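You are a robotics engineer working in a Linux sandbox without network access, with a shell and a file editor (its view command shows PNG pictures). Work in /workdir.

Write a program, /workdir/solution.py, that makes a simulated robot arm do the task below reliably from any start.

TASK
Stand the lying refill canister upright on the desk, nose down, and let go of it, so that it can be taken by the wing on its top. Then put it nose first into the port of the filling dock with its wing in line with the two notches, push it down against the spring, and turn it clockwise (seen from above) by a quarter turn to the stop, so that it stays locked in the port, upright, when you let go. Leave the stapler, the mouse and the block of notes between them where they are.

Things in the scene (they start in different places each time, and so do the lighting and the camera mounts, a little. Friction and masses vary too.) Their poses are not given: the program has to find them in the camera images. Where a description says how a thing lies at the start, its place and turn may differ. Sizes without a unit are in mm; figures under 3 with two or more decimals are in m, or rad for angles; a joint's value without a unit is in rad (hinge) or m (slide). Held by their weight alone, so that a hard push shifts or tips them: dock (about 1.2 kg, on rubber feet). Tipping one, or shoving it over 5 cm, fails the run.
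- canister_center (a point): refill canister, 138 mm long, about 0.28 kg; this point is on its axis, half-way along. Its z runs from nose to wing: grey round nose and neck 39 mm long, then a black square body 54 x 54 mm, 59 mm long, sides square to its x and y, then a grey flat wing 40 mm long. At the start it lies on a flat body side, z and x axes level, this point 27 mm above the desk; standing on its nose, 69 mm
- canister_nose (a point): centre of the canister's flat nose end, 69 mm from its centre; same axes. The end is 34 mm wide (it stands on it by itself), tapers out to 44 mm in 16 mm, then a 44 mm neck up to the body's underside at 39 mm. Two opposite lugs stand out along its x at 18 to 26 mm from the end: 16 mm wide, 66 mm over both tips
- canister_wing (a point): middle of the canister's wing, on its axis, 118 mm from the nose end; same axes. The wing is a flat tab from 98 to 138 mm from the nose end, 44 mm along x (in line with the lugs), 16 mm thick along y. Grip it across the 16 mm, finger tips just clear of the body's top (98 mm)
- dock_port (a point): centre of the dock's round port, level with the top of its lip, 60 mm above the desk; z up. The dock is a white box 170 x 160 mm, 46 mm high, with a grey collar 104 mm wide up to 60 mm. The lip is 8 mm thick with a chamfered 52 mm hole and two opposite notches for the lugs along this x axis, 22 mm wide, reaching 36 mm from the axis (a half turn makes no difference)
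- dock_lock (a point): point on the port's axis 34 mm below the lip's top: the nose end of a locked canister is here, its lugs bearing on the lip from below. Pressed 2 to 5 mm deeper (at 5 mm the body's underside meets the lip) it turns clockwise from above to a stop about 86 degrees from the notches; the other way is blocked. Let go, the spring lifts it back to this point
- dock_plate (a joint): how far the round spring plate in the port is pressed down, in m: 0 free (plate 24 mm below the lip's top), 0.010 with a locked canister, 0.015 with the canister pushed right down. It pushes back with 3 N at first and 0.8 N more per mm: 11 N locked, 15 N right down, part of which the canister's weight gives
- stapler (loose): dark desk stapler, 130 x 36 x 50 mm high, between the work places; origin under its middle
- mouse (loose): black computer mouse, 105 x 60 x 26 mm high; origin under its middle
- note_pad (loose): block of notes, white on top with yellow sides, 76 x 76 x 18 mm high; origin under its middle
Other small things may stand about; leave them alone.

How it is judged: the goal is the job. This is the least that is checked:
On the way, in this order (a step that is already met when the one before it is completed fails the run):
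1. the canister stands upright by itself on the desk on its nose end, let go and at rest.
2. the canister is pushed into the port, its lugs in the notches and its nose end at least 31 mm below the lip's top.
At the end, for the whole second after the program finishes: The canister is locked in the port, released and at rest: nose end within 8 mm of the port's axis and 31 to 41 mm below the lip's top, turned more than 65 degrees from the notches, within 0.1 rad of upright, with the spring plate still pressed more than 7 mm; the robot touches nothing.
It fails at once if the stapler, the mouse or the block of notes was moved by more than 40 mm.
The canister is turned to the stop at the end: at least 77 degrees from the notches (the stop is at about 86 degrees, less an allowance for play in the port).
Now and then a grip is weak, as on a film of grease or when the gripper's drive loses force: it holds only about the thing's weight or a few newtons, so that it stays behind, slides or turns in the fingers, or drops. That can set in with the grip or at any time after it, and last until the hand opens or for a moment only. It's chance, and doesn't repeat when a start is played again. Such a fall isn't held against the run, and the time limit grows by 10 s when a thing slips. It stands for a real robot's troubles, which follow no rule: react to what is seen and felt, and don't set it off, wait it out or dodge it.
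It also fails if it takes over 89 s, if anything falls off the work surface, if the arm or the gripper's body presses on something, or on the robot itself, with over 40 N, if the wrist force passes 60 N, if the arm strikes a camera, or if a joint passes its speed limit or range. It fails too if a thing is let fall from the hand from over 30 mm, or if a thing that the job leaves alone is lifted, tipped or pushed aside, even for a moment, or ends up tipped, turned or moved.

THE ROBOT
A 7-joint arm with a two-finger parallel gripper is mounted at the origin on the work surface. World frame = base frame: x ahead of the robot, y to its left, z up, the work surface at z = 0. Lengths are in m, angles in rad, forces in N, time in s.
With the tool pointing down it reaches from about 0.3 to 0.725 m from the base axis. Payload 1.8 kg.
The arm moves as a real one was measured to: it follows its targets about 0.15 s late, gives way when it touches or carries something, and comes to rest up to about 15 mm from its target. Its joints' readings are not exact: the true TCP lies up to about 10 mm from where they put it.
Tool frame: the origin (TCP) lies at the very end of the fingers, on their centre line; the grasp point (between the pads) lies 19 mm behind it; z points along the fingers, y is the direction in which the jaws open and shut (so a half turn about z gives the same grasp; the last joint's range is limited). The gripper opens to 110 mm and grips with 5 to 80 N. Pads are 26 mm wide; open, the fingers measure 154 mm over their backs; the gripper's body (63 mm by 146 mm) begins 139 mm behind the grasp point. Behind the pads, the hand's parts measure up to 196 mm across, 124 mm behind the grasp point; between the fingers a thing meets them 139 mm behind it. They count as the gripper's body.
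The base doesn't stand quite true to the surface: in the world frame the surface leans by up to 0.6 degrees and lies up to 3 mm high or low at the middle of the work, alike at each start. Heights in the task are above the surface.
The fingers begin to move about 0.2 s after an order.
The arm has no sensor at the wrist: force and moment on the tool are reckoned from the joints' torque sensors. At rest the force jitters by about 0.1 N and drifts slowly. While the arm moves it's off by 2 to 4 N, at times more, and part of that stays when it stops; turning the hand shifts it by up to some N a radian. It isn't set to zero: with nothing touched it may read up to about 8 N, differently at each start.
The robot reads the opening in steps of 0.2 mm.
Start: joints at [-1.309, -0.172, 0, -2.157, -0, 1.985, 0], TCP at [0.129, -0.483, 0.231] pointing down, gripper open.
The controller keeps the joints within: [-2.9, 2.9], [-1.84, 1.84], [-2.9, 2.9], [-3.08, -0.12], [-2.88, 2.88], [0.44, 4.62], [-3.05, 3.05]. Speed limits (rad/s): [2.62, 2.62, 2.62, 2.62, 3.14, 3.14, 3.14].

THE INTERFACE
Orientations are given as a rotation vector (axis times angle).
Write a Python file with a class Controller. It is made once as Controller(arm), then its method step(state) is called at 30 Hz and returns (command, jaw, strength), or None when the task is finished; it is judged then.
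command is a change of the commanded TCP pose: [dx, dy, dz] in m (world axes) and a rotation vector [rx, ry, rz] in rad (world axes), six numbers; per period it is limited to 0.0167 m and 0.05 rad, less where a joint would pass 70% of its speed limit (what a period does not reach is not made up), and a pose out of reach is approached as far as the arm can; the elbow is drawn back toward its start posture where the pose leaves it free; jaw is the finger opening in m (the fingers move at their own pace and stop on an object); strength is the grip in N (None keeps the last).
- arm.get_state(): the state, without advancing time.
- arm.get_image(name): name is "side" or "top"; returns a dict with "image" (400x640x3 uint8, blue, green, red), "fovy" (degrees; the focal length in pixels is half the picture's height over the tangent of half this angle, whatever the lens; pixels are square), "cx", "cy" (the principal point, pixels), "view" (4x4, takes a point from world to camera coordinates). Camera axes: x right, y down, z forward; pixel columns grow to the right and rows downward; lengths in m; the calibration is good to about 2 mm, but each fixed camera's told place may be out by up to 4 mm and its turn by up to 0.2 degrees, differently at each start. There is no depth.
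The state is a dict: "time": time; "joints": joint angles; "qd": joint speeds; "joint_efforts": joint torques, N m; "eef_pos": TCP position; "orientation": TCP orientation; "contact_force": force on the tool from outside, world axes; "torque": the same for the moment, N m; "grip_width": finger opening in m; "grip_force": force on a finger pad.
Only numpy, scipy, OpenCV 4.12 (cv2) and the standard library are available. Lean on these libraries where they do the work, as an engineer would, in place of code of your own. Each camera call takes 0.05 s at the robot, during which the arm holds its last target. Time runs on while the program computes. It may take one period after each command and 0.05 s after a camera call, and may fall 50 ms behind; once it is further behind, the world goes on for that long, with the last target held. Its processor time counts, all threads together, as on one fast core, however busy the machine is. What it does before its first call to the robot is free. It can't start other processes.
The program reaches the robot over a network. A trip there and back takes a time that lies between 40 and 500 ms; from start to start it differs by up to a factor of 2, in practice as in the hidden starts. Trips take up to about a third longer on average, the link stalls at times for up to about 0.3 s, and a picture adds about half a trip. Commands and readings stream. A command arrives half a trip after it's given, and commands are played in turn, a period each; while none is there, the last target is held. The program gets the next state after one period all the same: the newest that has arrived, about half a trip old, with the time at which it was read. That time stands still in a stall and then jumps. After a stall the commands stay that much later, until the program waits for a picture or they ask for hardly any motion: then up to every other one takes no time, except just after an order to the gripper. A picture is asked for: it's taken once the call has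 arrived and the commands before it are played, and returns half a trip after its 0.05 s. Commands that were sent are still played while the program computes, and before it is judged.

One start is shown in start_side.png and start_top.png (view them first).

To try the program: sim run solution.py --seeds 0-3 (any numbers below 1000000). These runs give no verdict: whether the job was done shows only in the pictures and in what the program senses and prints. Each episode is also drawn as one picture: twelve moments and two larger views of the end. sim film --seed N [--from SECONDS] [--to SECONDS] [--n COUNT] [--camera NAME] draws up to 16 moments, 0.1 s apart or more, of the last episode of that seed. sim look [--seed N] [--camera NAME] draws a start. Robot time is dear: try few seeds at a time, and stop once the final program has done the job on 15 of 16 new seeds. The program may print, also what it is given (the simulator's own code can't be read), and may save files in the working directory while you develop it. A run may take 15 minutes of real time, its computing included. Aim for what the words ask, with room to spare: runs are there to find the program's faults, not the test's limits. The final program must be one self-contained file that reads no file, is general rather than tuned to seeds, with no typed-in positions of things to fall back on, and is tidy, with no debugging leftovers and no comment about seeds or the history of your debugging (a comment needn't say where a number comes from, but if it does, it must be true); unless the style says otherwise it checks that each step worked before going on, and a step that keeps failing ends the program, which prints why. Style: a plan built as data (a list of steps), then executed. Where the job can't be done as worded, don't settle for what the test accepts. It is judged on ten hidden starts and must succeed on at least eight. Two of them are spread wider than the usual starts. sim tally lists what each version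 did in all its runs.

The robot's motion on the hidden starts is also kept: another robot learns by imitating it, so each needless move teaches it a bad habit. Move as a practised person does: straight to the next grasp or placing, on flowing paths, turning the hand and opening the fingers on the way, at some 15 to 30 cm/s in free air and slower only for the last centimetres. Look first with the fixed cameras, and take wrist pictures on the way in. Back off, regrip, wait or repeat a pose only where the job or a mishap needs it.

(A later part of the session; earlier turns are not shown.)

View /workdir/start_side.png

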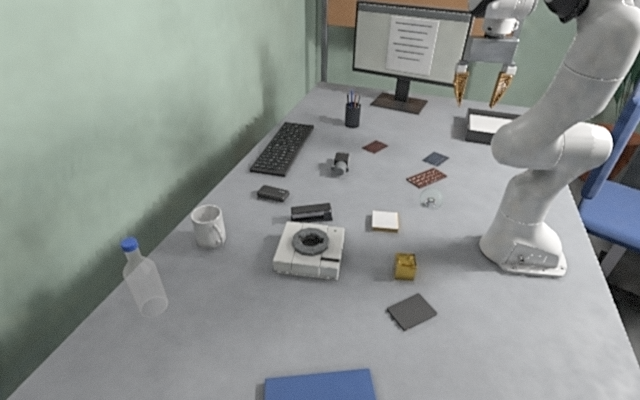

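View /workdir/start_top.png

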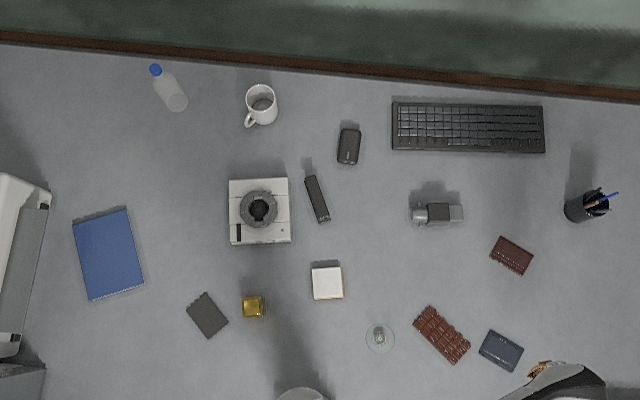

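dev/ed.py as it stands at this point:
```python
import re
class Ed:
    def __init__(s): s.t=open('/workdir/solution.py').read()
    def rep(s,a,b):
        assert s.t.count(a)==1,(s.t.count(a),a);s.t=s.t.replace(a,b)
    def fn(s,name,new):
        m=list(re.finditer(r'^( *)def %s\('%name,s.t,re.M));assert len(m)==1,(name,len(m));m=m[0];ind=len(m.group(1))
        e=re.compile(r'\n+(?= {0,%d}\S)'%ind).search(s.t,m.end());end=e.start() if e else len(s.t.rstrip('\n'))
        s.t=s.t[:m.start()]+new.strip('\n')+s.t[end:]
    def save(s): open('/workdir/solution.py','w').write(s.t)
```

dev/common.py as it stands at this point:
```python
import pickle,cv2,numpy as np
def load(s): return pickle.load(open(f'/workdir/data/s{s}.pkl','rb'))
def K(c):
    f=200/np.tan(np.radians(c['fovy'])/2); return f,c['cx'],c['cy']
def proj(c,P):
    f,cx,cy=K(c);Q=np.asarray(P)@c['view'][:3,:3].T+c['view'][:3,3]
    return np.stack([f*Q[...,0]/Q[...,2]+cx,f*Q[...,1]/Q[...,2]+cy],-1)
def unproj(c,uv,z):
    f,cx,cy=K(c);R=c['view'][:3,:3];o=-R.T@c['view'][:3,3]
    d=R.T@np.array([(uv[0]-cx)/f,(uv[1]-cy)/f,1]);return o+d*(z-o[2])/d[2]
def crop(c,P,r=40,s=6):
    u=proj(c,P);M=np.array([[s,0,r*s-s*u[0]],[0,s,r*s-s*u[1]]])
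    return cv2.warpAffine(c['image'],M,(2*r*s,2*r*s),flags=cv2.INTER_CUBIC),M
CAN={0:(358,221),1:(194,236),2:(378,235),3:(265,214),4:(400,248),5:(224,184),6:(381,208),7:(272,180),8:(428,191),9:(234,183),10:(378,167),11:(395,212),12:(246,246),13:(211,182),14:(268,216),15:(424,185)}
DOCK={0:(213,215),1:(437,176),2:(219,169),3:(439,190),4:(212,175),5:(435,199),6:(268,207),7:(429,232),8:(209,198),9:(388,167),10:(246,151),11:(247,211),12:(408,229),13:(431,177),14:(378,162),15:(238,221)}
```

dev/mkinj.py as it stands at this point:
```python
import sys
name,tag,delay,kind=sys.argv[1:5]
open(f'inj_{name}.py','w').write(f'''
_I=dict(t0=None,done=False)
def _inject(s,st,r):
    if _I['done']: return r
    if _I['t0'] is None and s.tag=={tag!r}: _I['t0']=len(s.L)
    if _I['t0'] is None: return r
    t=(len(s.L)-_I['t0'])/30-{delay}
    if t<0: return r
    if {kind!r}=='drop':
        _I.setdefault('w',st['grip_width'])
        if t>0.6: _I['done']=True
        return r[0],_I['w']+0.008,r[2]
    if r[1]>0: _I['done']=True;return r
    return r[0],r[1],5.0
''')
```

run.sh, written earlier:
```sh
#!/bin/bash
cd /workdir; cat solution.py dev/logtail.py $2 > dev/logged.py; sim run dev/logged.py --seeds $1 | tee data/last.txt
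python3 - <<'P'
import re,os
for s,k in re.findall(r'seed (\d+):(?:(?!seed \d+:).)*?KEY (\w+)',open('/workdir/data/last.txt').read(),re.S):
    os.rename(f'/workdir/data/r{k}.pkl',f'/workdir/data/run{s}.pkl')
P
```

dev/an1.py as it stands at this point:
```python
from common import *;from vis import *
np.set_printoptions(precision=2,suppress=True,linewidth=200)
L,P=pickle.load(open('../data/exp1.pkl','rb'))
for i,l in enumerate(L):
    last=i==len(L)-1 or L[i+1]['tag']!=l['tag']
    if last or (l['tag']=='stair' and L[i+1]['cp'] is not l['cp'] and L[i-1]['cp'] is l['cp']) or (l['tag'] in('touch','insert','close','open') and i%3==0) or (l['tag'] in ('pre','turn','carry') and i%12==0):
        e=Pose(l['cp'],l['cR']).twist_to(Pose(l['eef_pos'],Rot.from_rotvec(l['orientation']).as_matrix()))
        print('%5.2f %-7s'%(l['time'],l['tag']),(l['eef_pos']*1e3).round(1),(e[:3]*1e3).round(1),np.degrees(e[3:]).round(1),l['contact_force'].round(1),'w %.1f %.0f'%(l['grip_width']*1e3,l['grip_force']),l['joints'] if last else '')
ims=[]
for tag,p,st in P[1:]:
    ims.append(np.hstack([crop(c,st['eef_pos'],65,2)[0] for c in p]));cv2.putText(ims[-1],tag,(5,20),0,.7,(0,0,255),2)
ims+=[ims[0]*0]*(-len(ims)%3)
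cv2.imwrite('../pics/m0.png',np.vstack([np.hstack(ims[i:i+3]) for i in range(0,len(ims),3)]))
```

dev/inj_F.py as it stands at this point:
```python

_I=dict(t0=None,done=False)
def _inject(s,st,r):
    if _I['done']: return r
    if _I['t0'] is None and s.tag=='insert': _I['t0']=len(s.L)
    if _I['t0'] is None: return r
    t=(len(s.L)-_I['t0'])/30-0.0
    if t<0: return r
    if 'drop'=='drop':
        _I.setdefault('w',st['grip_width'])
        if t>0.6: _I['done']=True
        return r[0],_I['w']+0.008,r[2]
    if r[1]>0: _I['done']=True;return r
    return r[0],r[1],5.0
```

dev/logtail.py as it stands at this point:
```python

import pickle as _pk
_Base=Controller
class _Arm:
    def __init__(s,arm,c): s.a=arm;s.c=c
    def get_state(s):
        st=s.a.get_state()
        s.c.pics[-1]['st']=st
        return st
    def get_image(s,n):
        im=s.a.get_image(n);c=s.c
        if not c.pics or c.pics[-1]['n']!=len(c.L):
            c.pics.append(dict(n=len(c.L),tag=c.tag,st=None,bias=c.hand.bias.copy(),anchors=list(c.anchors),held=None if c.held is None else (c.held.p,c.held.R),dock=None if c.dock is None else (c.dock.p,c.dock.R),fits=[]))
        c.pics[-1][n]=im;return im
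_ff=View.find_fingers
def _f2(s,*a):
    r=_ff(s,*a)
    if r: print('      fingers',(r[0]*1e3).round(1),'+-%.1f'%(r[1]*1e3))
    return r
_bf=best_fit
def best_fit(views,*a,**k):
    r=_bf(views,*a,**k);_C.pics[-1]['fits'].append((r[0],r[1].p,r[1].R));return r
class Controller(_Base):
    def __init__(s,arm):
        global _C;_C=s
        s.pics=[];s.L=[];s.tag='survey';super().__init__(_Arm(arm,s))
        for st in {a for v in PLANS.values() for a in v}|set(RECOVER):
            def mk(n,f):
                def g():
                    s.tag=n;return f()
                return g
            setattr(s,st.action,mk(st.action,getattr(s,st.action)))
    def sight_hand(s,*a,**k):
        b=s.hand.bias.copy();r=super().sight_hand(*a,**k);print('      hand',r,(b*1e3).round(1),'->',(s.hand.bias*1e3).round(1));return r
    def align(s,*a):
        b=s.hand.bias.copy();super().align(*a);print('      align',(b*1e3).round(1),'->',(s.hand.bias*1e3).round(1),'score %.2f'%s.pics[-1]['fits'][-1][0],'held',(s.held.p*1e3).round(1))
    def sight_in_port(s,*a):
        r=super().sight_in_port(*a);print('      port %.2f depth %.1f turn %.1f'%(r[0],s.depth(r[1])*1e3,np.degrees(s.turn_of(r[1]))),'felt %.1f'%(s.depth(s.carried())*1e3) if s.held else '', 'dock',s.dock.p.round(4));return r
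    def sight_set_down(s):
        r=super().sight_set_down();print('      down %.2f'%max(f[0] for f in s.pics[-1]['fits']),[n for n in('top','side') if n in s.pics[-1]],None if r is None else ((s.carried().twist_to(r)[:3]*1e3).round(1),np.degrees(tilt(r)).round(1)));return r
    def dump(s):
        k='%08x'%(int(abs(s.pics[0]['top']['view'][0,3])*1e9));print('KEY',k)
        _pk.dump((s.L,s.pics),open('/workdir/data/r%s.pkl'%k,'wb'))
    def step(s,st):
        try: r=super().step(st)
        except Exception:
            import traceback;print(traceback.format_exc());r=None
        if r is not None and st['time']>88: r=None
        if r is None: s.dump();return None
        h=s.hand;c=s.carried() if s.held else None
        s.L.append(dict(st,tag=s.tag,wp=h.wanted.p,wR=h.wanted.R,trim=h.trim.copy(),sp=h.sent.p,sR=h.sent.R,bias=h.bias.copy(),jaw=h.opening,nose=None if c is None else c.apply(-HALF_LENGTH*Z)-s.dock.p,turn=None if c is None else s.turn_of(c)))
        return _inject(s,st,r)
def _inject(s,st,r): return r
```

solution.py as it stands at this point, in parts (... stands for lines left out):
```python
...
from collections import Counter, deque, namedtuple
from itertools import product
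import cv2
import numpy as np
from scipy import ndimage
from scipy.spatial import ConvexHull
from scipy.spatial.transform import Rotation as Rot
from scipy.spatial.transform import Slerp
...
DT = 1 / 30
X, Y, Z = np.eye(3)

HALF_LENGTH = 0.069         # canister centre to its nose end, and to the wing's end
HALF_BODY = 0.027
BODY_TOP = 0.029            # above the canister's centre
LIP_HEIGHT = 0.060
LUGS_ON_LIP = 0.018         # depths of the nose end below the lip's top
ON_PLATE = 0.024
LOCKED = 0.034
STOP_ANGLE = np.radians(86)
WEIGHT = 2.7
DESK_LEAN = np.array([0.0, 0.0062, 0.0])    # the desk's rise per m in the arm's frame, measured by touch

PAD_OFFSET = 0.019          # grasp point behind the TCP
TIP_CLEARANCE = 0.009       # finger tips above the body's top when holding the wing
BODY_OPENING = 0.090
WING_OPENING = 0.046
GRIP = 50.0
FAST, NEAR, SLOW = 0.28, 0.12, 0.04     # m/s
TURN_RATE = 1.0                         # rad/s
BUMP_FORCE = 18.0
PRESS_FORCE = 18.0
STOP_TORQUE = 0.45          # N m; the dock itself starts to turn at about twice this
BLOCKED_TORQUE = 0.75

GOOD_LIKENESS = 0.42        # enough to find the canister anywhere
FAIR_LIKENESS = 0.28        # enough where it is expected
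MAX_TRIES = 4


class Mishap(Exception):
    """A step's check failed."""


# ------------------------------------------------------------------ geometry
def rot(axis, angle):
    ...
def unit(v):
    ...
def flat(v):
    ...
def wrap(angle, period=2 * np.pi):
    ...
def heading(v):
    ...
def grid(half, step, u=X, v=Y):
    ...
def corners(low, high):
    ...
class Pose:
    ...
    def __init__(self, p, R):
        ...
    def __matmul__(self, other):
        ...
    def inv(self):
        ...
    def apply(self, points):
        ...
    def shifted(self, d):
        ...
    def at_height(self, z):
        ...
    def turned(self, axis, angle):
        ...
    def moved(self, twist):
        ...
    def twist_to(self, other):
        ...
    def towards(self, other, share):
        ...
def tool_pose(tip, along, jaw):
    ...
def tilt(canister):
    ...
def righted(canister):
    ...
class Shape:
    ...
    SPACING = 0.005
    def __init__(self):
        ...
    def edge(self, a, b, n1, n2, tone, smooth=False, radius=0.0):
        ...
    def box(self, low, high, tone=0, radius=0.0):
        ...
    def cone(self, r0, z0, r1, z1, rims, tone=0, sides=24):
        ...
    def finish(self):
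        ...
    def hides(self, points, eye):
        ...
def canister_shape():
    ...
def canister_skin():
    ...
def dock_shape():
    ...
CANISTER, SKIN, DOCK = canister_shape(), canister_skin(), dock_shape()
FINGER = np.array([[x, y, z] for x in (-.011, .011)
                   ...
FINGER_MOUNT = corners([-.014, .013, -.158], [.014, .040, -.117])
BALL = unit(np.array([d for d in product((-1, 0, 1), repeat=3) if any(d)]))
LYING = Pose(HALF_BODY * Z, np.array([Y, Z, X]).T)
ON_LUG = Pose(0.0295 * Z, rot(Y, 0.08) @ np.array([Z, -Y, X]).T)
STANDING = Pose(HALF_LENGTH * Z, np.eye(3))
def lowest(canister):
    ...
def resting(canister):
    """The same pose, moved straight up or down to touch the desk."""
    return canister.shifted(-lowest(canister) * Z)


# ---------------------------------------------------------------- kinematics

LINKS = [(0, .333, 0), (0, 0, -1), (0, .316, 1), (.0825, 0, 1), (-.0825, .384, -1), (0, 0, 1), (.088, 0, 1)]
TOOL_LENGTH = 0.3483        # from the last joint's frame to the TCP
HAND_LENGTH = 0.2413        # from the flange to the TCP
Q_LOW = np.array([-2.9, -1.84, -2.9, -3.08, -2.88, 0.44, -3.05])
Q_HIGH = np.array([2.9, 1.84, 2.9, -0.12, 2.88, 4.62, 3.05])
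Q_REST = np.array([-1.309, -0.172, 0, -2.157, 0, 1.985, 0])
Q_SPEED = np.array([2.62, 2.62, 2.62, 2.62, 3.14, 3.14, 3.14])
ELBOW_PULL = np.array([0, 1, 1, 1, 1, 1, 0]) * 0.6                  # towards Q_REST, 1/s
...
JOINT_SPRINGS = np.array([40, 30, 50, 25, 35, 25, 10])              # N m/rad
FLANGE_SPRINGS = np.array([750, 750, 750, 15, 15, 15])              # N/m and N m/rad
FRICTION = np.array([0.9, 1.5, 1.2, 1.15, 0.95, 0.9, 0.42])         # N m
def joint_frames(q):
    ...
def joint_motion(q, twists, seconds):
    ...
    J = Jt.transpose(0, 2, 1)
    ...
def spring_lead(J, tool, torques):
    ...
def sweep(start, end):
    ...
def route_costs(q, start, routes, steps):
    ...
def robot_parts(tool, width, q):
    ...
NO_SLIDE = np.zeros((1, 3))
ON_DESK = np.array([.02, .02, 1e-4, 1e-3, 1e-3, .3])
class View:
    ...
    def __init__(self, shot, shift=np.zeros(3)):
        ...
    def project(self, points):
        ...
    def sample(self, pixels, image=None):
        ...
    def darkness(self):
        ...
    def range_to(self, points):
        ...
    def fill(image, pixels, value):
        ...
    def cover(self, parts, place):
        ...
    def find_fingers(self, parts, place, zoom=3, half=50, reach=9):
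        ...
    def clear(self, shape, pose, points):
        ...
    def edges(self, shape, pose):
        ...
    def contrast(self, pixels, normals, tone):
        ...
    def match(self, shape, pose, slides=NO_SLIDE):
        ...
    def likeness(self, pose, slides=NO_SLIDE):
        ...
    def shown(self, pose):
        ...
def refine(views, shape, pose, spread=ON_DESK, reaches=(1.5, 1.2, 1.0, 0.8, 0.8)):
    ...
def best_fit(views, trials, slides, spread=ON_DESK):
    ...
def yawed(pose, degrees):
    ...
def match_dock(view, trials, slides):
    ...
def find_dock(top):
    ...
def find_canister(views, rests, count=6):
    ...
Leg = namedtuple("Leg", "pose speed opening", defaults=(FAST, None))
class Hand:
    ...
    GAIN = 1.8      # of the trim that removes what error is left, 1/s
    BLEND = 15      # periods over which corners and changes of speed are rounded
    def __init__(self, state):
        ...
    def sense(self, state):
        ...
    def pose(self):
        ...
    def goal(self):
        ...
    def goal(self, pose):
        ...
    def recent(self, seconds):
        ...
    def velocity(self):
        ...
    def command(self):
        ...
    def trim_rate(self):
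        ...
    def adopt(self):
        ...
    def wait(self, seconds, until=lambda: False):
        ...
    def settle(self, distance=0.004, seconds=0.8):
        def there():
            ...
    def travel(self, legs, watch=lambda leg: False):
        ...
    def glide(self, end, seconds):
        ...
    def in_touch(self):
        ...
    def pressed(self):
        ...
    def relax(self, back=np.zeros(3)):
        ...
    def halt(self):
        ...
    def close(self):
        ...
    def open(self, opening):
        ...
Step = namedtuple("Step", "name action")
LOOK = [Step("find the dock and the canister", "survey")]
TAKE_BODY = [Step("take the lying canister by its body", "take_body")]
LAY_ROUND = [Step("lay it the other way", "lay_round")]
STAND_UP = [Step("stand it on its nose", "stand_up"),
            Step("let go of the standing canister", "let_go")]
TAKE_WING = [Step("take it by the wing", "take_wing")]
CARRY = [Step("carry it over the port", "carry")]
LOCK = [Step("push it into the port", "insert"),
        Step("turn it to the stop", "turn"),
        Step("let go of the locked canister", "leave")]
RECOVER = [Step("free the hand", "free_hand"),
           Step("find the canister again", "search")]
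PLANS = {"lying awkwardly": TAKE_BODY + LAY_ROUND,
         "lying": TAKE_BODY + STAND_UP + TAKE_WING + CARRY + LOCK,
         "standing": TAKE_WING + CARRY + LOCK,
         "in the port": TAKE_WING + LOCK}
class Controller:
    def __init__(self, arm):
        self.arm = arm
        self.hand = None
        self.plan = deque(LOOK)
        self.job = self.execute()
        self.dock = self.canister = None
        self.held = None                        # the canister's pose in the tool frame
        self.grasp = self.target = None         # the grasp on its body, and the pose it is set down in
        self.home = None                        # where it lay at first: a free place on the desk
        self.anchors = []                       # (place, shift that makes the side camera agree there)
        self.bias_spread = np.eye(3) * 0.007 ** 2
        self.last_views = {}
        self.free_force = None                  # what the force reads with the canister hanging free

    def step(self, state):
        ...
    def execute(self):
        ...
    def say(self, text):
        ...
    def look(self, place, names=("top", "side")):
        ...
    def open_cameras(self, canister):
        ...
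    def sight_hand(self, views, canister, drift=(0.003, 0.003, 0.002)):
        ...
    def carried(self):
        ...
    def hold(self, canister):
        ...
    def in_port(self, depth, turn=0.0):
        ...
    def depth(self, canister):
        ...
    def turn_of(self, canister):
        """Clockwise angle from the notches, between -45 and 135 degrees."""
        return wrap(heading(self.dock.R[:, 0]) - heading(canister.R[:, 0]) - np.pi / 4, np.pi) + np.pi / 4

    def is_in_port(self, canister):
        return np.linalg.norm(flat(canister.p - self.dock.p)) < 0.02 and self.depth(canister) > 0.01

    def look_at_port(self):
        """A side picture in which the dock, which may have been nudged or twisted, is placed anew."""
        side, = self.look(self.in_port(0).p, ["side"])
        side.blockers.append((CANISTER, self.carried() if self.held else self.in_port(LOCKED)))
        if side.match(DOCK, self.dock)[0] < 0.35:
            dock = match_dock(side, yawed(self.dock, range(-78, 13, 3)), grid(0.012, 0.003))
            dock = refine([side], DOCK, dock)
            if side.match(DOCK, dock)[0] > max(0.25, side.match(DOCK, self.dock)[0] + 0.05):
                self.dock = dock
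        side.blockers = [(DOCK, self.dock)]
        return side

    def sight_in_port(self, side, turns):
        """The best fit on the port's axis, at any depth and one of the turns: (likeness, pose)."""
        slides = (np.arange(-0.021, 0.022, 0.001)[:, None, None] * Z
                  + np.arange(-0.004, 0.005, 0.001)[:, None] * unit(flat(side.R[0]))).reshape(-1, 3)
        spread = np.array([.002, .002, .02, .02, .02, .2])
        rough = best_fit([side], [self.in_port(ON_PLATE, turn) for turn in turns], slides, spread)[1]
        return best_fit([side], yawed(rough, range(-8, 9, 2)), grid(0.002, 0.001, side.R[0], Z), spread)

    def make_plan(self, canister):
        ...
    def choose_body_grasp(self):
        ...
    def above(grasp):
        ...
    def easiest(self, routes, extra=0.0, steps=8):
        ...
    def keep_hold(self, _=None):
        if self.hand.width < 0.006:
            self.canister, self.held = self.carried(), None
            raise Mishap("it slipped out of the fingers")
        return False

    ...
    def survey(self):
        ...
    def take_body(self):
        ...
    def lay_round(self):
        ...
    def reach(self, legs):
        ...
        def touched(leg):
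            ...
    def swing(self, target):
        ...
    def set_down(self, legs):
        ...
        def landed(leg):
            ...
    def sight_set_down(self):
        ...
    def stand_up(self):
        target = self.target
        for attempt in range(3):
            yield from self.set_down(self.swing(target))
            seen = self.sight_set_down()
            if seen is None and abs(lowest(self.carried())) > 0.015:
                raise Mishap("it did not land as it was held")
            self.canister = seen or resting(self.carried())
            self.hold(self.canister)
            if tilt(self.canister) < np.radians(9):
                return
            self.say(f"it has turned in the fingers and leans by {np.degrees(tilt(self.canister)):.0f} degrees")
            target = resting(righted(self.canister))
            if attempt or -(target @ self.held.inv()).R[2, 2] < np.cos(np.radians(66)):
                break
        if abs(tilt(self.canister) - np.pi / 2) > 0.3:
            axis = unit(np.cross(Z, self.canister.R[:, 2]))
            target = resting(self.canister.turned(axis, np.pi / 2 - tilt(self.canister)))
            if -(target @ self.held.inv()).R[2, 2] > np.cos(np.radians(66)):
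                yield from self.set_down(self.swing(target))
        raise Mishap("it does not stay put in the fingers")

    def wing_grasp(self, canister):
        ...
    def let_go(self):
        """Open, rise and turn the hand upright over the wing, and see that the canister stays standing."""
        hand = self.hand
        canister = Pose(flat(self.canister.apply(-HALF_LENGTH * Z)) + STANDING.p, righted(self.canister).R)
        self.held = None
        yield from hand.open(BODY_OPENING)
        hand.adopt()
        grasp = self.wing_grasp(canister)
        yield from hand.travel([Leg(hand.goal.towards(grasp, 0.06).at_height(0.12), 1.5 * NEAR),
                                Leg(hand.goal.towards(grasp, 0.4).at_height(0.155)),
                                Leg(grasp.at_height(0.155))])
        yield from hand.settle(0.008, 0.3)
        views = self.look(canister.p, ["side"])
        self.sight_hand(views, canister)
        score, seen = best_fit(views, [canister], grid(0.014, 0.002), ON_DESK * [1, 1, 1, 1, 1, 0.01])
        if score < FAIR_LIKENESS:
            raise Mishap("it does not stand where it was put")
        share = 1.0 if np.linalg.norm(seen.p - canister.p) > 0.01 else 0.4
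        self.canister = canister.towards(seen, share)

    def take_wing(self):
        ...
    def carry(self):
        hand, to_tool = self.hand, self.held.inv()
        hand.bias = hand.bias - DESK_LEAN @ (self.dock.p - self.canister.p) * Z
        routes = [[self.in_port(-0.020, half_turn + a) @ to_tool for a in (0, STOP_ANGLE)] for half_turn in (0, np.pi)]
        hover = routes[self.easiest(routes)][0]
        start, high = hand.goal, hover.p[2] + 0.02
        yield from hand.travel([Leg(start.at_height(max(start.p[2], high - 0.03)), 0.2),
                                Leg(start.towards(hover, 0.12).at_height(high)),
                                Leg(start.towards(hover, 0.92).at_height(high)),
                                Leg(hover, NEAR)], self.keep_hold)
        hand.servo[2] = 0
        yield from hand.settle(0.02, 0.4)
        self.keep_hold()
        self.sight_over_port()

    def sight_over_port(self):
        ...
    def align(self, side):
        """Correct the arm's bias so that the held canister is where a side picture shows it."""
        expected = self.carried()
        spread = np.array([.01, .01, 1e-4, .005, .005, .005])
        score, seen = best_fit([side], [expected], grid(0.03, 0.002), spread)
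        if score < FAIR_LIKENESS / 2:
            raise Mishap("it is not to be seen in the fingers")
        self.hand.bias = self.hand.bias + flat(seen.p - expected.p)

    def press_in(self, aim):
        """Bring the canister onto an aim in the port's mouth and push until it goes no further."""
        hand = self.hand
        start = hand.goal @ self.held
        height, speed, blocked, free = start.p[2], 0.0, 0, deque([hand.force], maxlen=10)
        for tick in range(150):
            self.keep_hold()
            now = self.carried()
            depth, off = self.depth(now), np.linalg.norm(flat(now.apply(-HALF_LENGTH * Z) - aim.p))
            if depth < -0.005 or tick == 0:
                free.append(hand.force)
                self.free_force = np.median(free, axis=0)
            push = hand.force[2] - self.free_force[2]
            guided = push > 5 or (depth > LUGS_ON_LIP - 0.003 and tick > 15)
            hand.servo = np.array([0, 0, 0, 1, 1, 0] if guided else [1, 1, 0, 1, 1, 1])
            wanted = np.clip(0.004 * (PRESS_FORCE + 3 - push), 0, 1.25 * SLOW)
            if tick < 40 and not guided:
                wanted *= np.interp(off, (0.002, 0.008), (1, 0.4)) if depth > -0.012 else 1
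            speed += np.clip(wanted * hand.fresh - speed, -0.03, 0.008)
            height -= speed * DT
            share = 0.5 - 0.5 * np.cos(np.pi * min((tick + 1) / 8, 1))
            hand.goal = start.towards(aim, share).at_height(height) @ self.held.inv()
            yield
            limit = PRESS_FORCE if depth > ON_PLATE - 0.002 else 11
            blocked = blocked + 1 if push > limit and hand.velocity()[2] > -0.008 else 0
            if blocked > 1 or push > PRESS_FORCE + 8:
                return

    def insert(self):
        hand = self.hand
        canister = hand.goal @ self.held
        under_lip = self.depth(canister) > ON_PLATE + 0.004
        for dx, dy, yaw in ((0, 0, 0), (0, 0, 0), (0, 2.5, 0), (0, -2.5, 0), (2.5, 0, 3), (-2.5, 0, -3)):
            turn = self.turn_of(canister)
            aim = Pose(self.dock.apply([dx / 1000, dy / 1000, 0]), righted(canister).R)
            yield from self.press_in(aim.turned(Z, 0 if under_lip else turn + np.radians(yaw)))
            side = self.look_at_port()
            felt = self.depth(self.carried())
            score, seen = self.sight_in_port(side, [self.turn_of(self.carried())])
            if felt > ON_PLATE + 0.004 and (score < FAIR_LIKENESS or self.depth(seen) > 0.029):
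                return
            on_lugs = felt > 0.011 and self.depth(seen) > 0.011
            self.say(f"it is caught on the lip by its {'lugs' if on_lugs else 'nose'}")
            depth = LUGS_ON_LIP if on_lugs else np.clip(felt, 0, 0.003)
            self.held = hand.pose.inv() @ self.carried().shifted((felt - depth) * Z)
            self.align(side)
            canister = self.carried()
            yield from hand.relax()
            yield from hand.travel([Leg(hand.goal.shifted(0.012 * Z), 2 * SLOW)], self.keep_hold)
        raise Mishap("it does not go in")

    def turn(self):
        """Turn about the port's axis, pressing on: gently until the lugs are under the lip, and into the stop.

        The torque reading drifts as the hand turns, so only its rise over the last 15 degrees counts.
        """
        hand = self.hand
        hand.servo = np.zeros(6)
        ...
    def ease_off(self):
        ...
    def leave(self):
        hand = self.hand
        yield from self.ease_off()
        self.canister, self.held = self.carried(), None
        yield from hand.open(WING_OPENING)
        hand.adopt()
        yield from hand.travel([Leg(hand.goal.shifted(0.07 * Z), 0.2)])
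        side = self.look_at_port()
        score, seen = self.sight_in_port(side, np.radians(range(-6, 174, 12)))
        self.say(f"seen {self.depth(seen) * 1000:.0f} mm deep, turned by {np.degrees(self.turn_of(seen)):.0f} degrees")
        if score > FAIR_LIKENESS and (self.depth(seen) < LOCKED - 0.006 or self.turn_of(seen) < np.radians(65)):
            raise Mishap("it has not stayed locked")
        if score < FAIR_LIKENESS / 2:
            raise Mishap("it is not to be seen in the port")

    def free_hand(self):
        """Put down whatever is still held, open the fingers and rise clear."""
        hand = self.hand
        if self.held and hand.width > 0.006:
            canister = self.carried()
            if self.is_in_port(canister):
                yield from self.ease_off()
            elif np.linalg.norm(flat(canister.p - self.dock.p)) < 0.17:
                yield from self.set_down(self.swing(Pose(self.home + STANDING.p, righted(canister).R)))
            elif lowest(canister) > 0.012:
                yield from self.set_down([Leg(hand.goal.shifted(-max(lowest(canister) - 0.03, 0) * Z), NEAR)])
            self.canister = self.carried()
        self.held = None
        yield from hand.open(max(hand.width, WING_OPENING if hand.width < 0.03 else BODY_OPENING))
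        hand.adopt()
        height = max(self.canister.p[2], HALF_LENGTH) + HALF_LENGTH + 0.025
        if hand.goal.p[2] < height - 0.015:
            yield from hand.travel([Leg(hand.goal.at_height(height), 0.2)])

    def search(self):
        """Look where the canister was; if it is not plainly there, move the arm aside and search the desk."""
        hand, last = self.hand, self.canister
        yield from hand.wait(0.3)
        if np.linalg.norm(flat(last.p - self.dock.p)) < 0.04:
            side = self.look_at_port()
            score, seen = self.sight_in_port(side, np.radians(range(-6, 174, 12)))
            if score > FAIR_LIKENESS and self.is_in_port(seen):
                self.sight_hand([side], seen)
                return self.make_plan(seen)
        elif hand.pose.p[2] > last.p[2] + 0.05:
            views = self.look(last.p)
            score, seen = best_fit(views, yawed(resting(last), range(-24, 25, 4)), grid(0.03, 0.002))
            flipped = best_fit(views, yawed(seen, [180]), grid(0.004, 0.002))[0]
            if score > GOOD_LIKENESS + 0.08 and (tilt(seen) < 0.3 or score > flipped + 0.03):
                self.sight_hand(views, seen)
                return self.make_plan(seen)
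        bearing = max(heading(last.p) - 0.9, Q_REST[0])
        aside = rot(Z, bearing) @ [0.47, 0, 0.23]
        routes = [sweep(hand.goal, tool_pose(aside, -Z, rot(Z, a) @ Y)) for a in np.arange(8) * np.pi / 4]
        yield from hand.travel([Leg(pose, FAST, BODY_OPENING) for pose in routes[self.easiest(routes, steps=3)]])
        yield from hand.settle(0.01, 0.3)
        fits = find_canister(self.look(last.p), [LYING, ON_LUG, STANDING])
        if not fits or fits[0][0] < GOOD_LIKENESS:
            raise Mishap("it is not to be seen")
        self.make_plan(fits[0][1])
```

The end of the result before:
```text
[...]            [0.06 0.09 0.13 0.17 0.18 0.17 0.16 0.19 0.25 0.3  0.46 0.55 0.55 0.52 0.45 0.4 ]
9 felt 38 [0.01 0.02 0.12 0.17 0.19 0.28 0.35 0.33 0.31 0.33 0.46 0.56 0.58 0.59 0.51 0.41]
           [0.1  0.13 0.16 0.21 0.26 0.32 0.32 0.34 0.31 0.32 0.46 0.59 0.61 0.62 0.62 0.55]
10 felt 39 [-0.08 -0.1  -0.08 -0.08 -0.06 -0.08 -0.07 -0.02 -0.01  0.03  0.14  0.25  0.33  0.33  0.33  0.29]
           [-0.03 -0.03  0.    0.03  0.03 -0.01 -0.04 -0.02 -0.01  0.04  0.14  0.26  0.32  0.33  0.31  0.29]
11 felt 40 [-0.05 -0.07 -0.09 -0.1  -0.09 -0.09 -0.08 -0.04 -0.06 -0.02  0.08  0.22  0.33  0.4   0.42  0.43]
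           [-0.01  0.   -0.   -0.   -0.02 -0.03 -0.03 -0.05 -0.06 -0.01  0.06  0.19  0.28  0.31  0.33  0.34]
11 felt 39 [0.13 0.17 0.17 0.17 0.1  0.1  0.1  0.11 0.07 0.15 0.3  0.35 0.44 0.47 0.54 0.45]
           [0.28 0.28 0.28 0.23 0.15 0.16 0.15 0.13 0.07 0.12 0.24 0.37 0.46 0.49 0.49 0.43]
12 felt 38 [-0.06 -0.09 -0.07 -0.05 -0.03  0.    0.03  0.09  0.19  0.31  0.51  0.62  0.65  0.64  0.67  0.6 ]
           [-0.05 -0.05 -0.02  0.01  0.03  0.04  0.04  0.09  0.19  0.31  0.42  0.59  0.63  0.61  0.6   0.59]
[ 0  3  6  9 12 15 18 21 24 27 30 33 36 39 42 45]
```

```bash
cd /workdir/dev; cat > sig.py <<'E'
import pickle,sys,numpy as np
np.set_printoptions(precision=1,suppress=True,linewidth=250)
for s in sys.argv[1:]:
  L,P=pickle.load(open(f'../data/run{s}.pkl','rb'))
  i0=[i for i,l in enumerate(L) if l['tag']=='insert'][0];f0=np.median([l['contact_force'][2] for l in L[i0:i0+14]])
  for p in [p for p in P if p['tag']=='insert'][:3]:
    I=L[max(i0,p['n']-60):p['n']];z=np.array([l['eef_pos'][2] for l in I])*1e3;f=np.array([l['contact_force'][2] for l in I])-f0
    k=z.argmax();z=z[k:];f=f[k:]
    d=z-z[-1]
    print(s,'felt %.0f'%(-I[-1]['nose'][2]*1e3),np.interp([2,4,6,8,10,12,14,16,18,20,24],np.maximum.accumulate(d[::-1]),f[::-1]))
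E
python3 sig.py F 0 1 2 3 5 6 7 9 10 11 12
```

```text
F felt 26 [13.9 12.6 11.5  9.5  7.6  6.   4.   3.6  3.8  3.8  2.9]
F felt 1 [20.2 16.2 13.8 12.8  9.9  3.3  3.3  3.3  3.3  3.3  3.3]
F felt 0 [20.8 18.2 16.7 14.9 13.3  4.6  4.6  4.6  4.6  4.6  4.6]
0 felt 20 [ 2.8  1.2  0.8  0.4 -0.7 -1.2 -1.1 -0.3 -0.1  0.5  0.8]
0 felt 36 [15.6 14.3 13.1 11.4  9.9  8.   5.9  3.2  2.4  3.4  1.8]
1 felt 38 [15.  12.9 10.   8.3  6.7  5.8  3.2  0.6 -0.4  0.1 -0.6]
2 felt 35 [15.  13.6 12.1 10.7  9.6  6.7  4.4  2.7  1.   0.9  2.5]
3 felt 40 [14.6 13.8 12.1  9.8  7.9  6.2  3.   0.5 -0.8 -0.1  0.7]
5 felt 39 [13.8 12.1  9.9  8.9  6.9  5.   3.7  0.3  0.4  0.3 -1. ]
6 felt 40 [12.8 11.9 10.9 10.2  8.1  7.3  4.7  1.5 -0.9 -1.2 -1.6]
7 felt 39 [13.4 12.7 12.  10.4  9.   5.7  2.4  0.7 -0.9 -1.1 -0.8]
9 felt 38 [13.3 11.9 10.3  8.   6.6  6.3  4.   2.1 -0.1 -0.6 -0.5]
10 felt 39 [13.9 12.  10.6  9.1  8.   6.4  3.1  1.3 -0.6 -0.2  0.3]
11 felt 40 [15.2 13.9 12.4 10.4  8.4  6.8  4.8  2.5  1.1  0.9  0. ]
11 felt 39 [13.7 13.   3.2  2.4  1.6  1.   2.2  3.7  3.1  2.5  2. ]
12 felt 38 [13.7 11.1  9.5  9.   8.5  6.7  6.3  1.9  1.1  0.7  1.1]
```

```bash
cd /workdir/dev && python3 - <<'E'
from ed import Ed
e=Ed()
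e.rep("LOCKED = 0.034\n","LOCKED = 0.034\nRIGHT_DOWN = 0.039\n")
e.rep("MAX_TRIES = 4\n","MAX_BIAS = 0.025            # the most that the arm and the cameras can disagree by\nMAX_TRIES = 4\n")
e.rep('''    return canister.shifted(-lowest(canister) * Z)
''','''    return canister.shifted(-lowest(canister) * Z)


def laid_down(canister):
    """Tipped on until it lies on the desk."""
    return resting(canister.turned(unit(np.cross(Z, canister.R[:, 2])), np.pi / 2 - tilt(canister)))
''')
e.rep('''            axis = unit(np.cross(Z, self.canister.R[:, 2]))
            target = resting(self.canister.turned(axis, np.pi / 2 - tilt(self.canister)))
''','''            target = laid_down(self.canister)
''')
e.rep('''        self.dock = self.canister = None
''','''        self.dock = None
        self.canister = None                    # its pose when it was last at rest
''')
e.rep('''        self.last_views = {}
''','''        self.desk_bias = None                   # the arm's bias before it went over to the dock
        self.last_views = {}
''')
e.fn("sight_in_port",'''
    def sight_in_port(self, side, depths=(LUGS_ON_LIP, ON_PLATE, LOCKED), turns=np.radians(range(-6, 174, 12))):
        """The best fit on the port's axis near one of the depths and turns: (likeness, pose)."""
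        slides = grid(0.004, 0.001, unit(flat(side.R[0])), Z)
        spread = np.array([.002, .002, .004, .02, .02, .2])
        rough = best_fit([side], [self.in_port(*way) for way in product(depths, turns)], slides, spread)[1]
        return best_fit([side], yawed(rough, range(-8, 9, 2)), slides / 2, spread)
''')
e.rep('''            self.canister, self.held = self.carried(), None
            raise Mishap("it slipped''','''            self.held = None
            raise Mishap("it slipped''')
e.rep('''        hand.bias = hand.bias - DESK_LEAN''','''        self.desk_bias = hand.bias
        hand.bias = hand.bias - DESK_LEAN''')
e.rep('''        if score < FAIR_LIKENESS / 2:
            raise Mishap("it is not to be seen in the fingers")
        self.hand.bias = self.hand.bias + flat(seen.p - expected.p)
''','''        bias = self.hand.bias + flat(seen.p - expected.p)
        if score < FAIR_LIKENESS / 2 or np.linalg.norm(bias) > MAX_BIAS:
            raise Mishap("it is not where the fingers should hold it")
        self.hand.bias = bias
''')
e.rep('''        """Bring the canister onto an aim in the port's mouth and push until it goes no further."""
''','''        """Bring the canister onto an aim in the port's mouth and push until it goes no further.

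        Returns whether the spring was felt on the last centimetre.
        """
''')
e.rep('''        for tick in range(150):
''','''        felt = []
        for tick in range(150):
''')
e.rep('''            guided = push > 5''','''            felt.append((depth, push))
            guided = push > 5''')
e.rep('''            if blocked > 1 or push > PRESS_FORCE + 8:
                return
''','''            if blocked > 1 or push > PRESS_FORCE + 8:
                break
        springy = [push > 5 for before, push in felt if 0.004 < depth - before < 0.010]
        return sum(springy) > len(springy) / 2
''')
e.fn("insert",'''
    def insert(self):
        """Push the canister home. It may slide in the fingers, so two of spring, arm and picture must agree."""
        hand = self.hand
        canister = hand.goal @ self.held
        under_lip = self.depth(canister) > ON_PLATE + 0.004
        for dx, dy, yaw in ((0, 0, 0), (0, 0, 0), (0, 2.5, 0), (0, -2.5, 0), (2.5, 0, 3), (-2.5, 0, -3)):
            turn = self.turn_of(canister)
            aim = Pose(self.dock.apply([dx / 1000, dy / 1000, 0]), righted(canister).R)
            sprung = yield from self.press_in(aim.turned(Z, 0 if under_lip else turn + np.radians(yaw)))
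            side = self.look_at_port()
            felt = self.depth(self.carried())
            _, seen = self.sight_in_port(side, (LUGS_ON_LIP, RIGHT_DOWN), [self.turn_of(self.carried())])
            home = sum([sprung or under_lip, felt > LOCKED - 0.003, self.depth(seen) > LOCKED - 0.003]) >= 2
            depth = RIGHT_DOWN if home else LUGS_ON_LIP if felt > 0.011 else np.clip(felt, 0, 0.003)
            self.held = hand.pose.inv() @ self.carried().shifted((felt - depth) * Z)
            if home:
                return
            self.say(f"it is caught on the lip by its {'lugs' if depth == LUGS_ON_LIP else 'nose'}")
            self.align(side)
            canister = self.carried()
            yield from hand.relax()
            yield from hand.travel([Leg(hand.goal.shifted(0.012 * Z), 2 * SLOW)], self.keep_hold)
        raise Mishap("it does not go in")
''')
e.rep('''        score, seen = self.sight_in_port(side, np.radians(range(-6, 174, 12)))
        self.say(''','''        score, seen = self.sight_in_port(side)
        self.say(''')
e.fn("free_hand",'''
    def free_hand(self):
        """Put down whatever is still held, open the fingers and rise clear."""
        hand = self.hand
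        if self.held and hand.width > 0.006:
            canister = self.carried()
            if self.is_in_port(canister):
                yield from self.ease_off()
            elif np.linalg.norm(flat(canister.p - self.home)) > 0.05:
                yield from hand.relax()
                yield from self.set_down(self.swing(resting(Pose(self.home, canister.R))))
            elif lowest(canister) > 0.012:
                yield from self.set_down([Leg(hand.goal.shifted(-max(lowest(canister) - 0.03, 0) * Z), NEAR)])
            self.canister = self.carried()
        self.held = None
        yield from hand.open(max(hand.width, WING_OPENING if hand.width < 0.03 else BODY_OPENING))
        hand.adopt()
        height = (self.in_port(LOCKED) if self.over_port() else STANDING).p[2] + HALF_LENGTH + 0.025
        if hand.goal.p[2] < height - 0.015:
            yield from hand.travel([Leg(hand.goal.at_height(height), 0.2)])
''')
e.rep('''    def look_at_port(self):''','''    def over_port(self):
        return np.linalg.norm(flat(self.hand.pose.p - self.dock.p)) < 0.07

    def look_at_port(self):''')
e.fn("search",'''
    def search(self):
        """Look in the port and where the canister was; failing that, move the arm aside and search the desk."""
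        hand, last = self.hand, self.canister
        yield from hand.wait(0.3)
        if self.over_port():
            side = self.look_at_port()
            score, seen = self.sight_in_port(side)
            if score > GOOD_LIKENESS and self.is_in_port(seen):
                self.sight_hand([side], seen)
                return self.make_plan(seen)
        if self.desk_bias is not None:
            hand.bias, self.desk_bias = self.desk_bias, None
        if not self.over_port() and np.linalg.norm(flat(hand.pose.p - last.p)) < 0.2:
            views = self.look(last.p)
            rest = resting(righted(last)) if tilt(last) < 0.3 else laid_down(last)
            score, seen = best_fit(views, yawed(rest, range(-24, 25, 4)), grid(0.03, 0.002))
            flipped = best_fit(views, yawed(seen, [180]), grid(0.004, 0.002))[0]
            if score > GOOD_LIKENESS + 0.08 and (tilt(seen) < 0.3 or score > flipped + 0.03):
                self.sight_hand(views, seen)
                return self.make_plan(seen)
        bearing = max(min(heading(last.p), heading(hand.pose.p)) - 0.9, Q_REST[0])
        aside = rot(Z, bearing) @ [0.47, 0, 0.23]
        routes = [sweep(hand.goal, tool_pose(aside, -Z, rot(Z, a) @ Y)) for a in np.arange(8) * np.pi / 4]
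        yield from hand.travel([Leg(pose, FAST, BODY_OPENING) for pose in routes[self.easiest(routes, steps=3)]])
        yield from hand.settle(0.01, 0.3)
        views = self.look(last.p)
        fits = find_canister(views, [LYING, ON_LUG, STANDING]) + [self.sight_in_port(views[1])]
        score, seen = max(fits, key=lambda fit: fit[0])[:2]
        if score < GOOD_LIKENESS:
            raise Mishap("it is not to be seen")
        self.make_plan(seen)
''')
e.save()
E
cat > prof2.py <<'E'
import sys;sys.path.insert(0,'/workdir')
from common import *;from solution import *
import time
for s in sys.argv[1:]:
  L,P=pickle.load(open(f'../data/run{s}.pkl','rb'));out=[]
  for p in P:
    if 'side' not in p: continue
    c=Controller(None);c.dock=D=Pose(*P[1]['dock']);st=p['st'];v=View(p['side'],P[1]['anchors'][0][1]);tool=Pose(st['eef_pos']+p['bias'],rot(st['orientation'],1))
    v.cover(robot_parts(tool,st['grip_width'],np.array(st['joints'])),D.p+.069*Z);v.blockers=[(DOCK,D)]
    t=time.time()
    if p['tag']=='insert': r=c.sight_in_port(v,(LUGS_ON_LIP,RIGHT_DOWN),[c.turn_of(tool@Pose(*p['held']))])
    elif p['tag'] in('leave','search','survey'): r=c.sight_in_port(v)
    else: continue
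    out.append('%s %.2f d%.0f t%.0f'%(p['tag'][:3],r[0],c.depth(r[1])*1e3,np.degrees(c.turn_of(r[1]))))
  print(s,' | '.join(out),'%.2f'%(time.time()-t))
E
python3 prof2.py F 0 1 2 3 5 6 7 9 10 11 12
```

```text
F sur 0.24 d43 t-3 | ins 0.45 d40 t-1 | ins 0.48 d27 t-1 | ins 0.51 d17 t0 | ins 0.53 d14 t-2 | ins 0.49 d12 t-4 | ins 0.51 d14 t-0 | sea 0.18 d40 t54 | sea 0.17 d42 t63 | sea 0.17 d41 t58 | sea 0.16 d39 t50 0.07
0 sur 0.25 d45 t130 | ins 0.38 d23 t-1 | ins 0.44 d38 t-2 | lea 0.61 d37 t85 0.08
1 sur -0.03 d42 t-25 | ins 0.42 d45 t8 | lea 0.41 d33 t90 0.08
2 sur 0.22 d46 t-38 | ins 0.50 d40 t-0 | lea 0.58 d32 t87 0.07
3 sur 0.02 d42 t-36 | ins 0.59 d43 t-7 | lea 0.41 d34 t81 0.07
5 sur 0.06 d46 t131 | ins 0.33 d41 t-5 | lea 0.45 d38 t-25 0.08
6 sur -0.05 d37 t65 | ins 0.45 d39 t-4 | lea 0.54 d32 t87 0.07
7 sur -0.06 d39 t-29 | sea 0.13 d39 t135 | sea 0.11 d39 t-42 | ins 0.54 d38 t-2 | lea 0.61 d36 t85 0.08
9 sur 0.01 d40 t-14 | sea 0.06 d46 t-7 | ins 0.41 d39 t1 | lea 0.70 d34 t90 0.07
10 sur 0.01 d40 t-38 | sea 0.05 d40 t-40 | sea 0.02 d40 t-42 | ins 0.34 d39 t-4 | lea 0.59 d35 t84 0.08
11 sur 0.25 d46 t-42 | ins 0.43 d41 t-4 | sea 0.54 d32 t54 | ins 0.54 d39 t50 | lea 0.61 d35 t83 0.07
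12 sur -0.07 d39 t46 | sea -0.11 d39 t44 | sea -0.09 d39 t46 | ins 0.63 d38 t-1 | lea 0.60 d35 t84 0.08
```

```bash
cd /workdir/dev; cat > p5.py <<'E'
import sys;sys.path.insert(0,'/workdir')
from common import *;from solution import *
np.set_printoptions(precision=2,suppress=True,linewidth=250)
ims=[]
for s in sys.argv[1:]:
    L,P=pickle.load(open(f'../data/run{s}.pkl','rb'));p=P[-1]
    c=Controller(None);c.dock=D=Pose(*P[1]['dock']);st=p['st'];v=View(p['side'],P[1]['anchors'][0][1]);tool=Pose(st['eef_pos']+p['bias'],rot(st['orientation'],1))
    v.cover(robot_parts(tool,st['grip_width'],np.array(st['joints'])),D.p+.069*Z);v.blockers=[(DOCK,D)]
    print(s,np.array([v.likeness(c.in_port(LOCKED,t),grid(0.004, 0.001, unit(flat(v.R[0])), Z)).max() for t in np.radians(range(-6,174,6))]))
    C=c.sight_in_port(v)[1];im,M=crop(p['side'],D.p+[0,0,.03],38,4);im0=im.copy()
    for u in v.edges(CANISTER,C)[1][::2]: cv2.circle(im,tuple(int(round(a)) for a in M@[*u,1]),1,(0,0,255),-1)
    ims.append(np.vstack([im0,im]))
cv2.imwrite('../pics/m0.png',np.hstack(ims))
E
python3 p5.py 5 1 3 6
```

View /workdir/pics/m0.png

```text
5 [0.45 0.44 0.42 0.32 0.31 0.32 0.34 0.14 0.16 0.17 0.19 0.24 0.26 0.3  0.32 0.34 0.34 0.58 0.46 0.4  0.36 0.35 0.4  0.42 0.43 0.43 0.46 0.49 0.5  0.48]
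1 [0.43 0.48 0.52 0.51 0.45 0.38 0.35 0.33 0.29 0.25 0.27 0.3  0.35 0.2  0.28 0.37 0.41 0.39 0.32 0.26 0.16 0.12 0.09 0.32 0.23 0.18 0.19 0.22 0.3  0.35]
3 [0.47 0.45 0.38 0.29 0.27 0.1  0.12 0.16 0.18 0.2  0.05 0.11 0.17 0.23 0.33 0.38 0.31 0.23 0.16 0.13 0.22 0.2  0.17 0.18 0.19 0.17 0.22 0.27 0.36 0.43]
6 [0.35 0.27 0.25 0.2  0.13 0.15 0.18 0.24 0.29 0.32 0.32 0.3  0.35 0.44 0.48 0.57 0.54 0.45 0.31 0.16 0.14 0.18 0.2  0.22 0.22 0.24 0.25 0.29 0.34 0.36]
```

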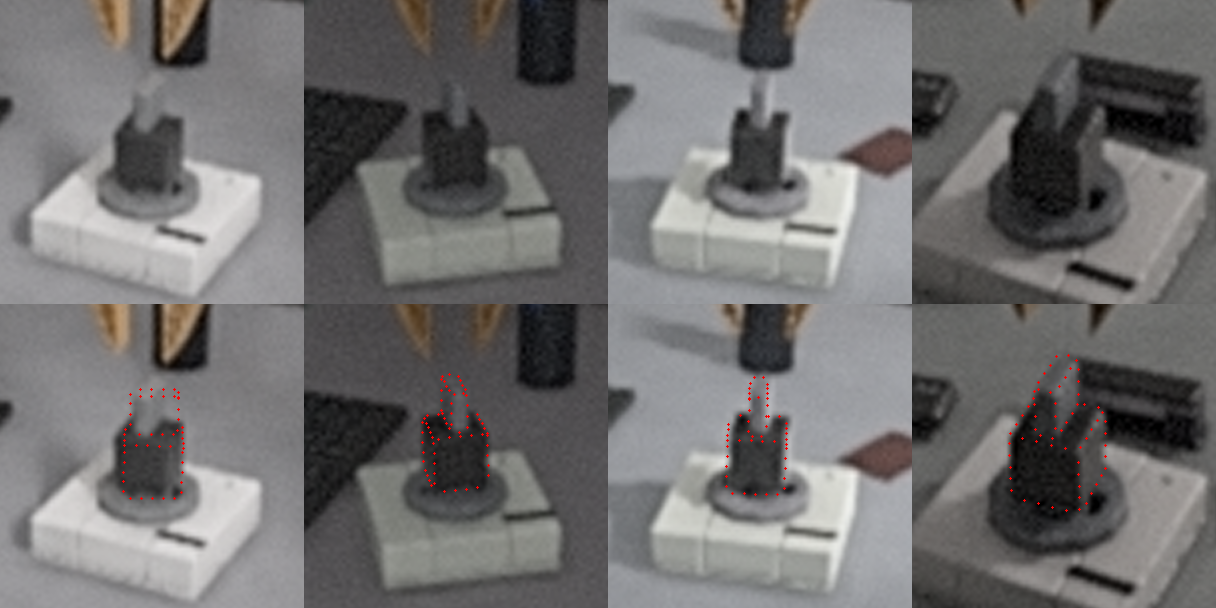

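```bash
cd /workdir/dev && python3 - <<'E'
from ed import Ed
e=Ed()
e.fn("sight_in_port",'''
    def sight_in_port(self, side, depths=(LUGS_ON_LIP, ON_PLATE, LOCKED), turns=range(-24, 25, 8)):
        """The best fit on the port's axis near one of the depths and turns from the hand's: (likeness, pose)."""
        slides = grid(0.004, 0.001, unit(flat(side.R[0])), Z)
        spread = np.array([.002, .002, .004, .02, .02, .2])
        trials = [trial for depth in depths for trial in yawed(self.in_port(depth, self.turn_of(self.hand.pose)), turns)]
        rough = best_fit([side], trials, slides, spread)[1]
        return best_fit([side], yawed(rough, range(-8, 9, 2)), slides / 2, spread)
''')
e.rep("(LUGS_ON_LIP, RIGHT_DOWN), [self.turn_of(self.carried())])","(LUGS_ON_LIP, RIGHT_DOWN), [0])")
e.rep("""        fits = find_canister(views, [LYING, ON_LUG, STANDING]) + [self.sight_in_port(views[1])]
""","""        fits = find_canister(views, [LYING, ON_LUG, STANDING]) + [self.sight_in_port(views[1], turns=range(0, 180, 10))]
""")
e.save()
E
sed -i 's/def sight_in_port(s,\*a):/def sight_in_port(s,*a,**k):/; s/super().sight_in_port(\*a)/super().sight_in_port(*a,**k)/' logtail.py
python3 - <<'E'
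s=open('mkinj.py').read()
s=s.replace("    if r[1]>0:","""    if {kind!r}=='blip':
        _I.setdefault('w',st['grip_width'])
        if t>0.05: _I['done']=True
        return r[0],_I['w']+0.0035,r[2]
    if r[1]>0:""")
open('mkinj.py','w').write(s)
E
python3 mkinj.py I stand_up 1.2 blip; python3 mkinj.py J carry 0.0 blip;python3 mkinj.py K carry 1.6 drop
cd ..; (dev/run.sh 8 dev/inj_F.py; dev/run.sh 13 dev/inj_I.py; dev/run.sh 14 dev/inj_J.py) ; sim tally | tail -4
```

```text
seed 8: ran (26.43 s, 1.12 s of it while the program computed)
  peaks (forces smoothed over 0.04 s; joint_speed as a share of its limit): {'wrist_N': 25.03, 'joint_speed': 0.51}
  printed:
      0.3 s  the canister is lying at [ 0.583 -0.295  0.027]
      0.3 s  done: find the dock and the canister
      6.6 s  done: take the lying canister by its body
          hand True [ 0.7 -0.4  0. ] -> [-0.5 -0.9  5.1]
          down 0.59 ['top', 'side'] (array([-0.1,  1.1,  0.1]), np.float64(2.2))
     10.4 s  done: stand it on its nose
          hand True [-0.5 -0.9  5.1] -> [-2.7 -0.3  2.7]
     13.9 s  done: let go of the standing canister
     15.4 s  done: take it by the wing
          hand True [-2.7 -0.3 -0.9] -> [-6.1 -1.3 -0.9]
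          align [-6.1 -1.3 -0.9] -> [-6.6 -0.2 -0.9] score 0.67 held [ 1.7 -0.  36.3]
     19.2 s  done: carry it over the port
          port 0.52 depth 39.8 turn -2.0 felt 25.2 dock [0.5446 0.2959 0.06  ]
     21.0 s  done: push it into the port
     23.5 s  turned by 88 degrees
     23.5 s  done: turn it to the stop
          port 0.58 depth 36.4 turn 83.9  dock [0.5446 0.2959 0.06  ]
     25.0 s  seen 36 mm deep, turned by 84 degrees
     25.0 s  done: let go of the locked canister
     25.0 s  the canister is locked in the port
    KEY 006dfde6
seed 8 drawn, picture: /workdir/pics/film_48_8.png
1 run
seed 13: ran (26.52 s, 1.21 s of it while the program computed)
  peaks (forces smoothed over 0.04 s; joint_speed as a share of its limit): {'wrist_N': 19.85, 'joint_speed': 0.6}
  printed:
      0.3 s  the canister is lying at [0.604 0.324 0.027]
      0.3 s  done: find the dock and the canister
      6.9 s  done: take the lying canister by its body
          hand True [2.8 0.  0. ] -> [ 1.4 -0.8 -3.6]
          down 0.63 ['top', 'side'] (array([ -0.8,   7.9, -25.3]), np.float64(4.7))
      9.6 s  done: stand it on its nose
          hand True [ 1.4 -0.8 -3.6] -> [ 0.3 -1.6 -3.2]
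     12.8 s  done: let go of the standing canister
     14.4 s  done: take it by the wing
          hand True [ 0.3 -1.6  0.5] -> [3.  1.2 0.4]
          align [3.  1.2 0.4] -> [1.9 7.1 0.4] score 0.67 held [ 2.7  0.  36.3]
     18.0 s  done: carry it over the port
          port 0.37 depth 38.9 turn -3.1 felt 38.4 dock [ 0.6059 -0.2841  0.06  ]
     20.1 s  done: push it into the port
     22.9 s  turned by 87 degrees
     22.9 s  done: turn it to the stop
          port 0.33 depth 33.1 turn 85.1  dock [ 0.6059 -0.2841  0.06  ]
     25.1 s  seen 33 mm deep, turned by 85 degrees
     25.1 s  done: let go of the locked canister
     25.1 s  the canister is locked in the port
    KEY 01c4135f
seed 13 drawn, picture: /workdir/pics/film_49_13.png
1 run
seed 14: ran (24.2 s, 1.04 s of it while the program computed)
  peaks (forces smoothed over 0.04 s; joint_speed as a share of its limit): {'wrist_N': 22.47, 'joint_speed': 0.55}
  printed:
      0.2 s  the canister is lying at [0.487 0.148 0.027]
      0.2 s  done: find the dock and the canister
      6.1 s  done: take the lying canister by its body
          hand True [-2.5 -0.1  0. ] -> [-9.1  2.1 -0.5]
          down 0.86 ['top'] (array([-0. , -4.9,  9.5]), np.float64(1.0))
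      9.5 s  done: stand it on its nose
          hand True [-9.1  2.1 -0.5] -> [-10.5   1.8  -0.4]
     12.7 s  done: let go of the standing canister
     14.2 s  done: take it by the wing
          hand True [-10.5   1.8   1.3] -> [-7.9  5.2  1.2]
          align [-7.9  5.2  1.2] -> [-12.9  19.7   1.2] score 0.66 held [-2.7  0.  37.1]
     16.8 s  done: carry it over the port
          port 0.63 depth 34.9 turn 1.7 felt 32.9 dock [ 0.6373 -0.1443  0.06  ]
     18.8 s  done: push it into the port
     21.2 s  turned by 88 degrees
     21.2 s  done: turn it to the stop
          port 0.61 depth 36.2 turn 92.7  dock [ 0.6373 -0.1443  0.06  ]
     22.8 s  seen 36 mm deep, turned by 93 degrees
     22.8 s  done: let go of the locked canister
     22.8 s  the canister is locked in the port
    KEY 00337564
seed 14 drawn, picture: /workdir/pics/film_50_14.png
1 run
version 17, dev/logged.py: 1 runs, on seeds 8; peak wrist force 25 N, highest fall 31 mm, largest shift of a thing to be left alone 0 mm
version 18, dev/logged.py: 1 runs, on seeds 13; peak wrist force 20 N, highest fall 7 mm, largest shift of a thing to be left alone 0 mm
version 19, dev/logged.py: 1 runs, on seeds 14; peak wrist force 22 N, highest fall 0 mm, largest shift of a thing to be left alone 0 mm
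The program as it stands hasn't run.
```

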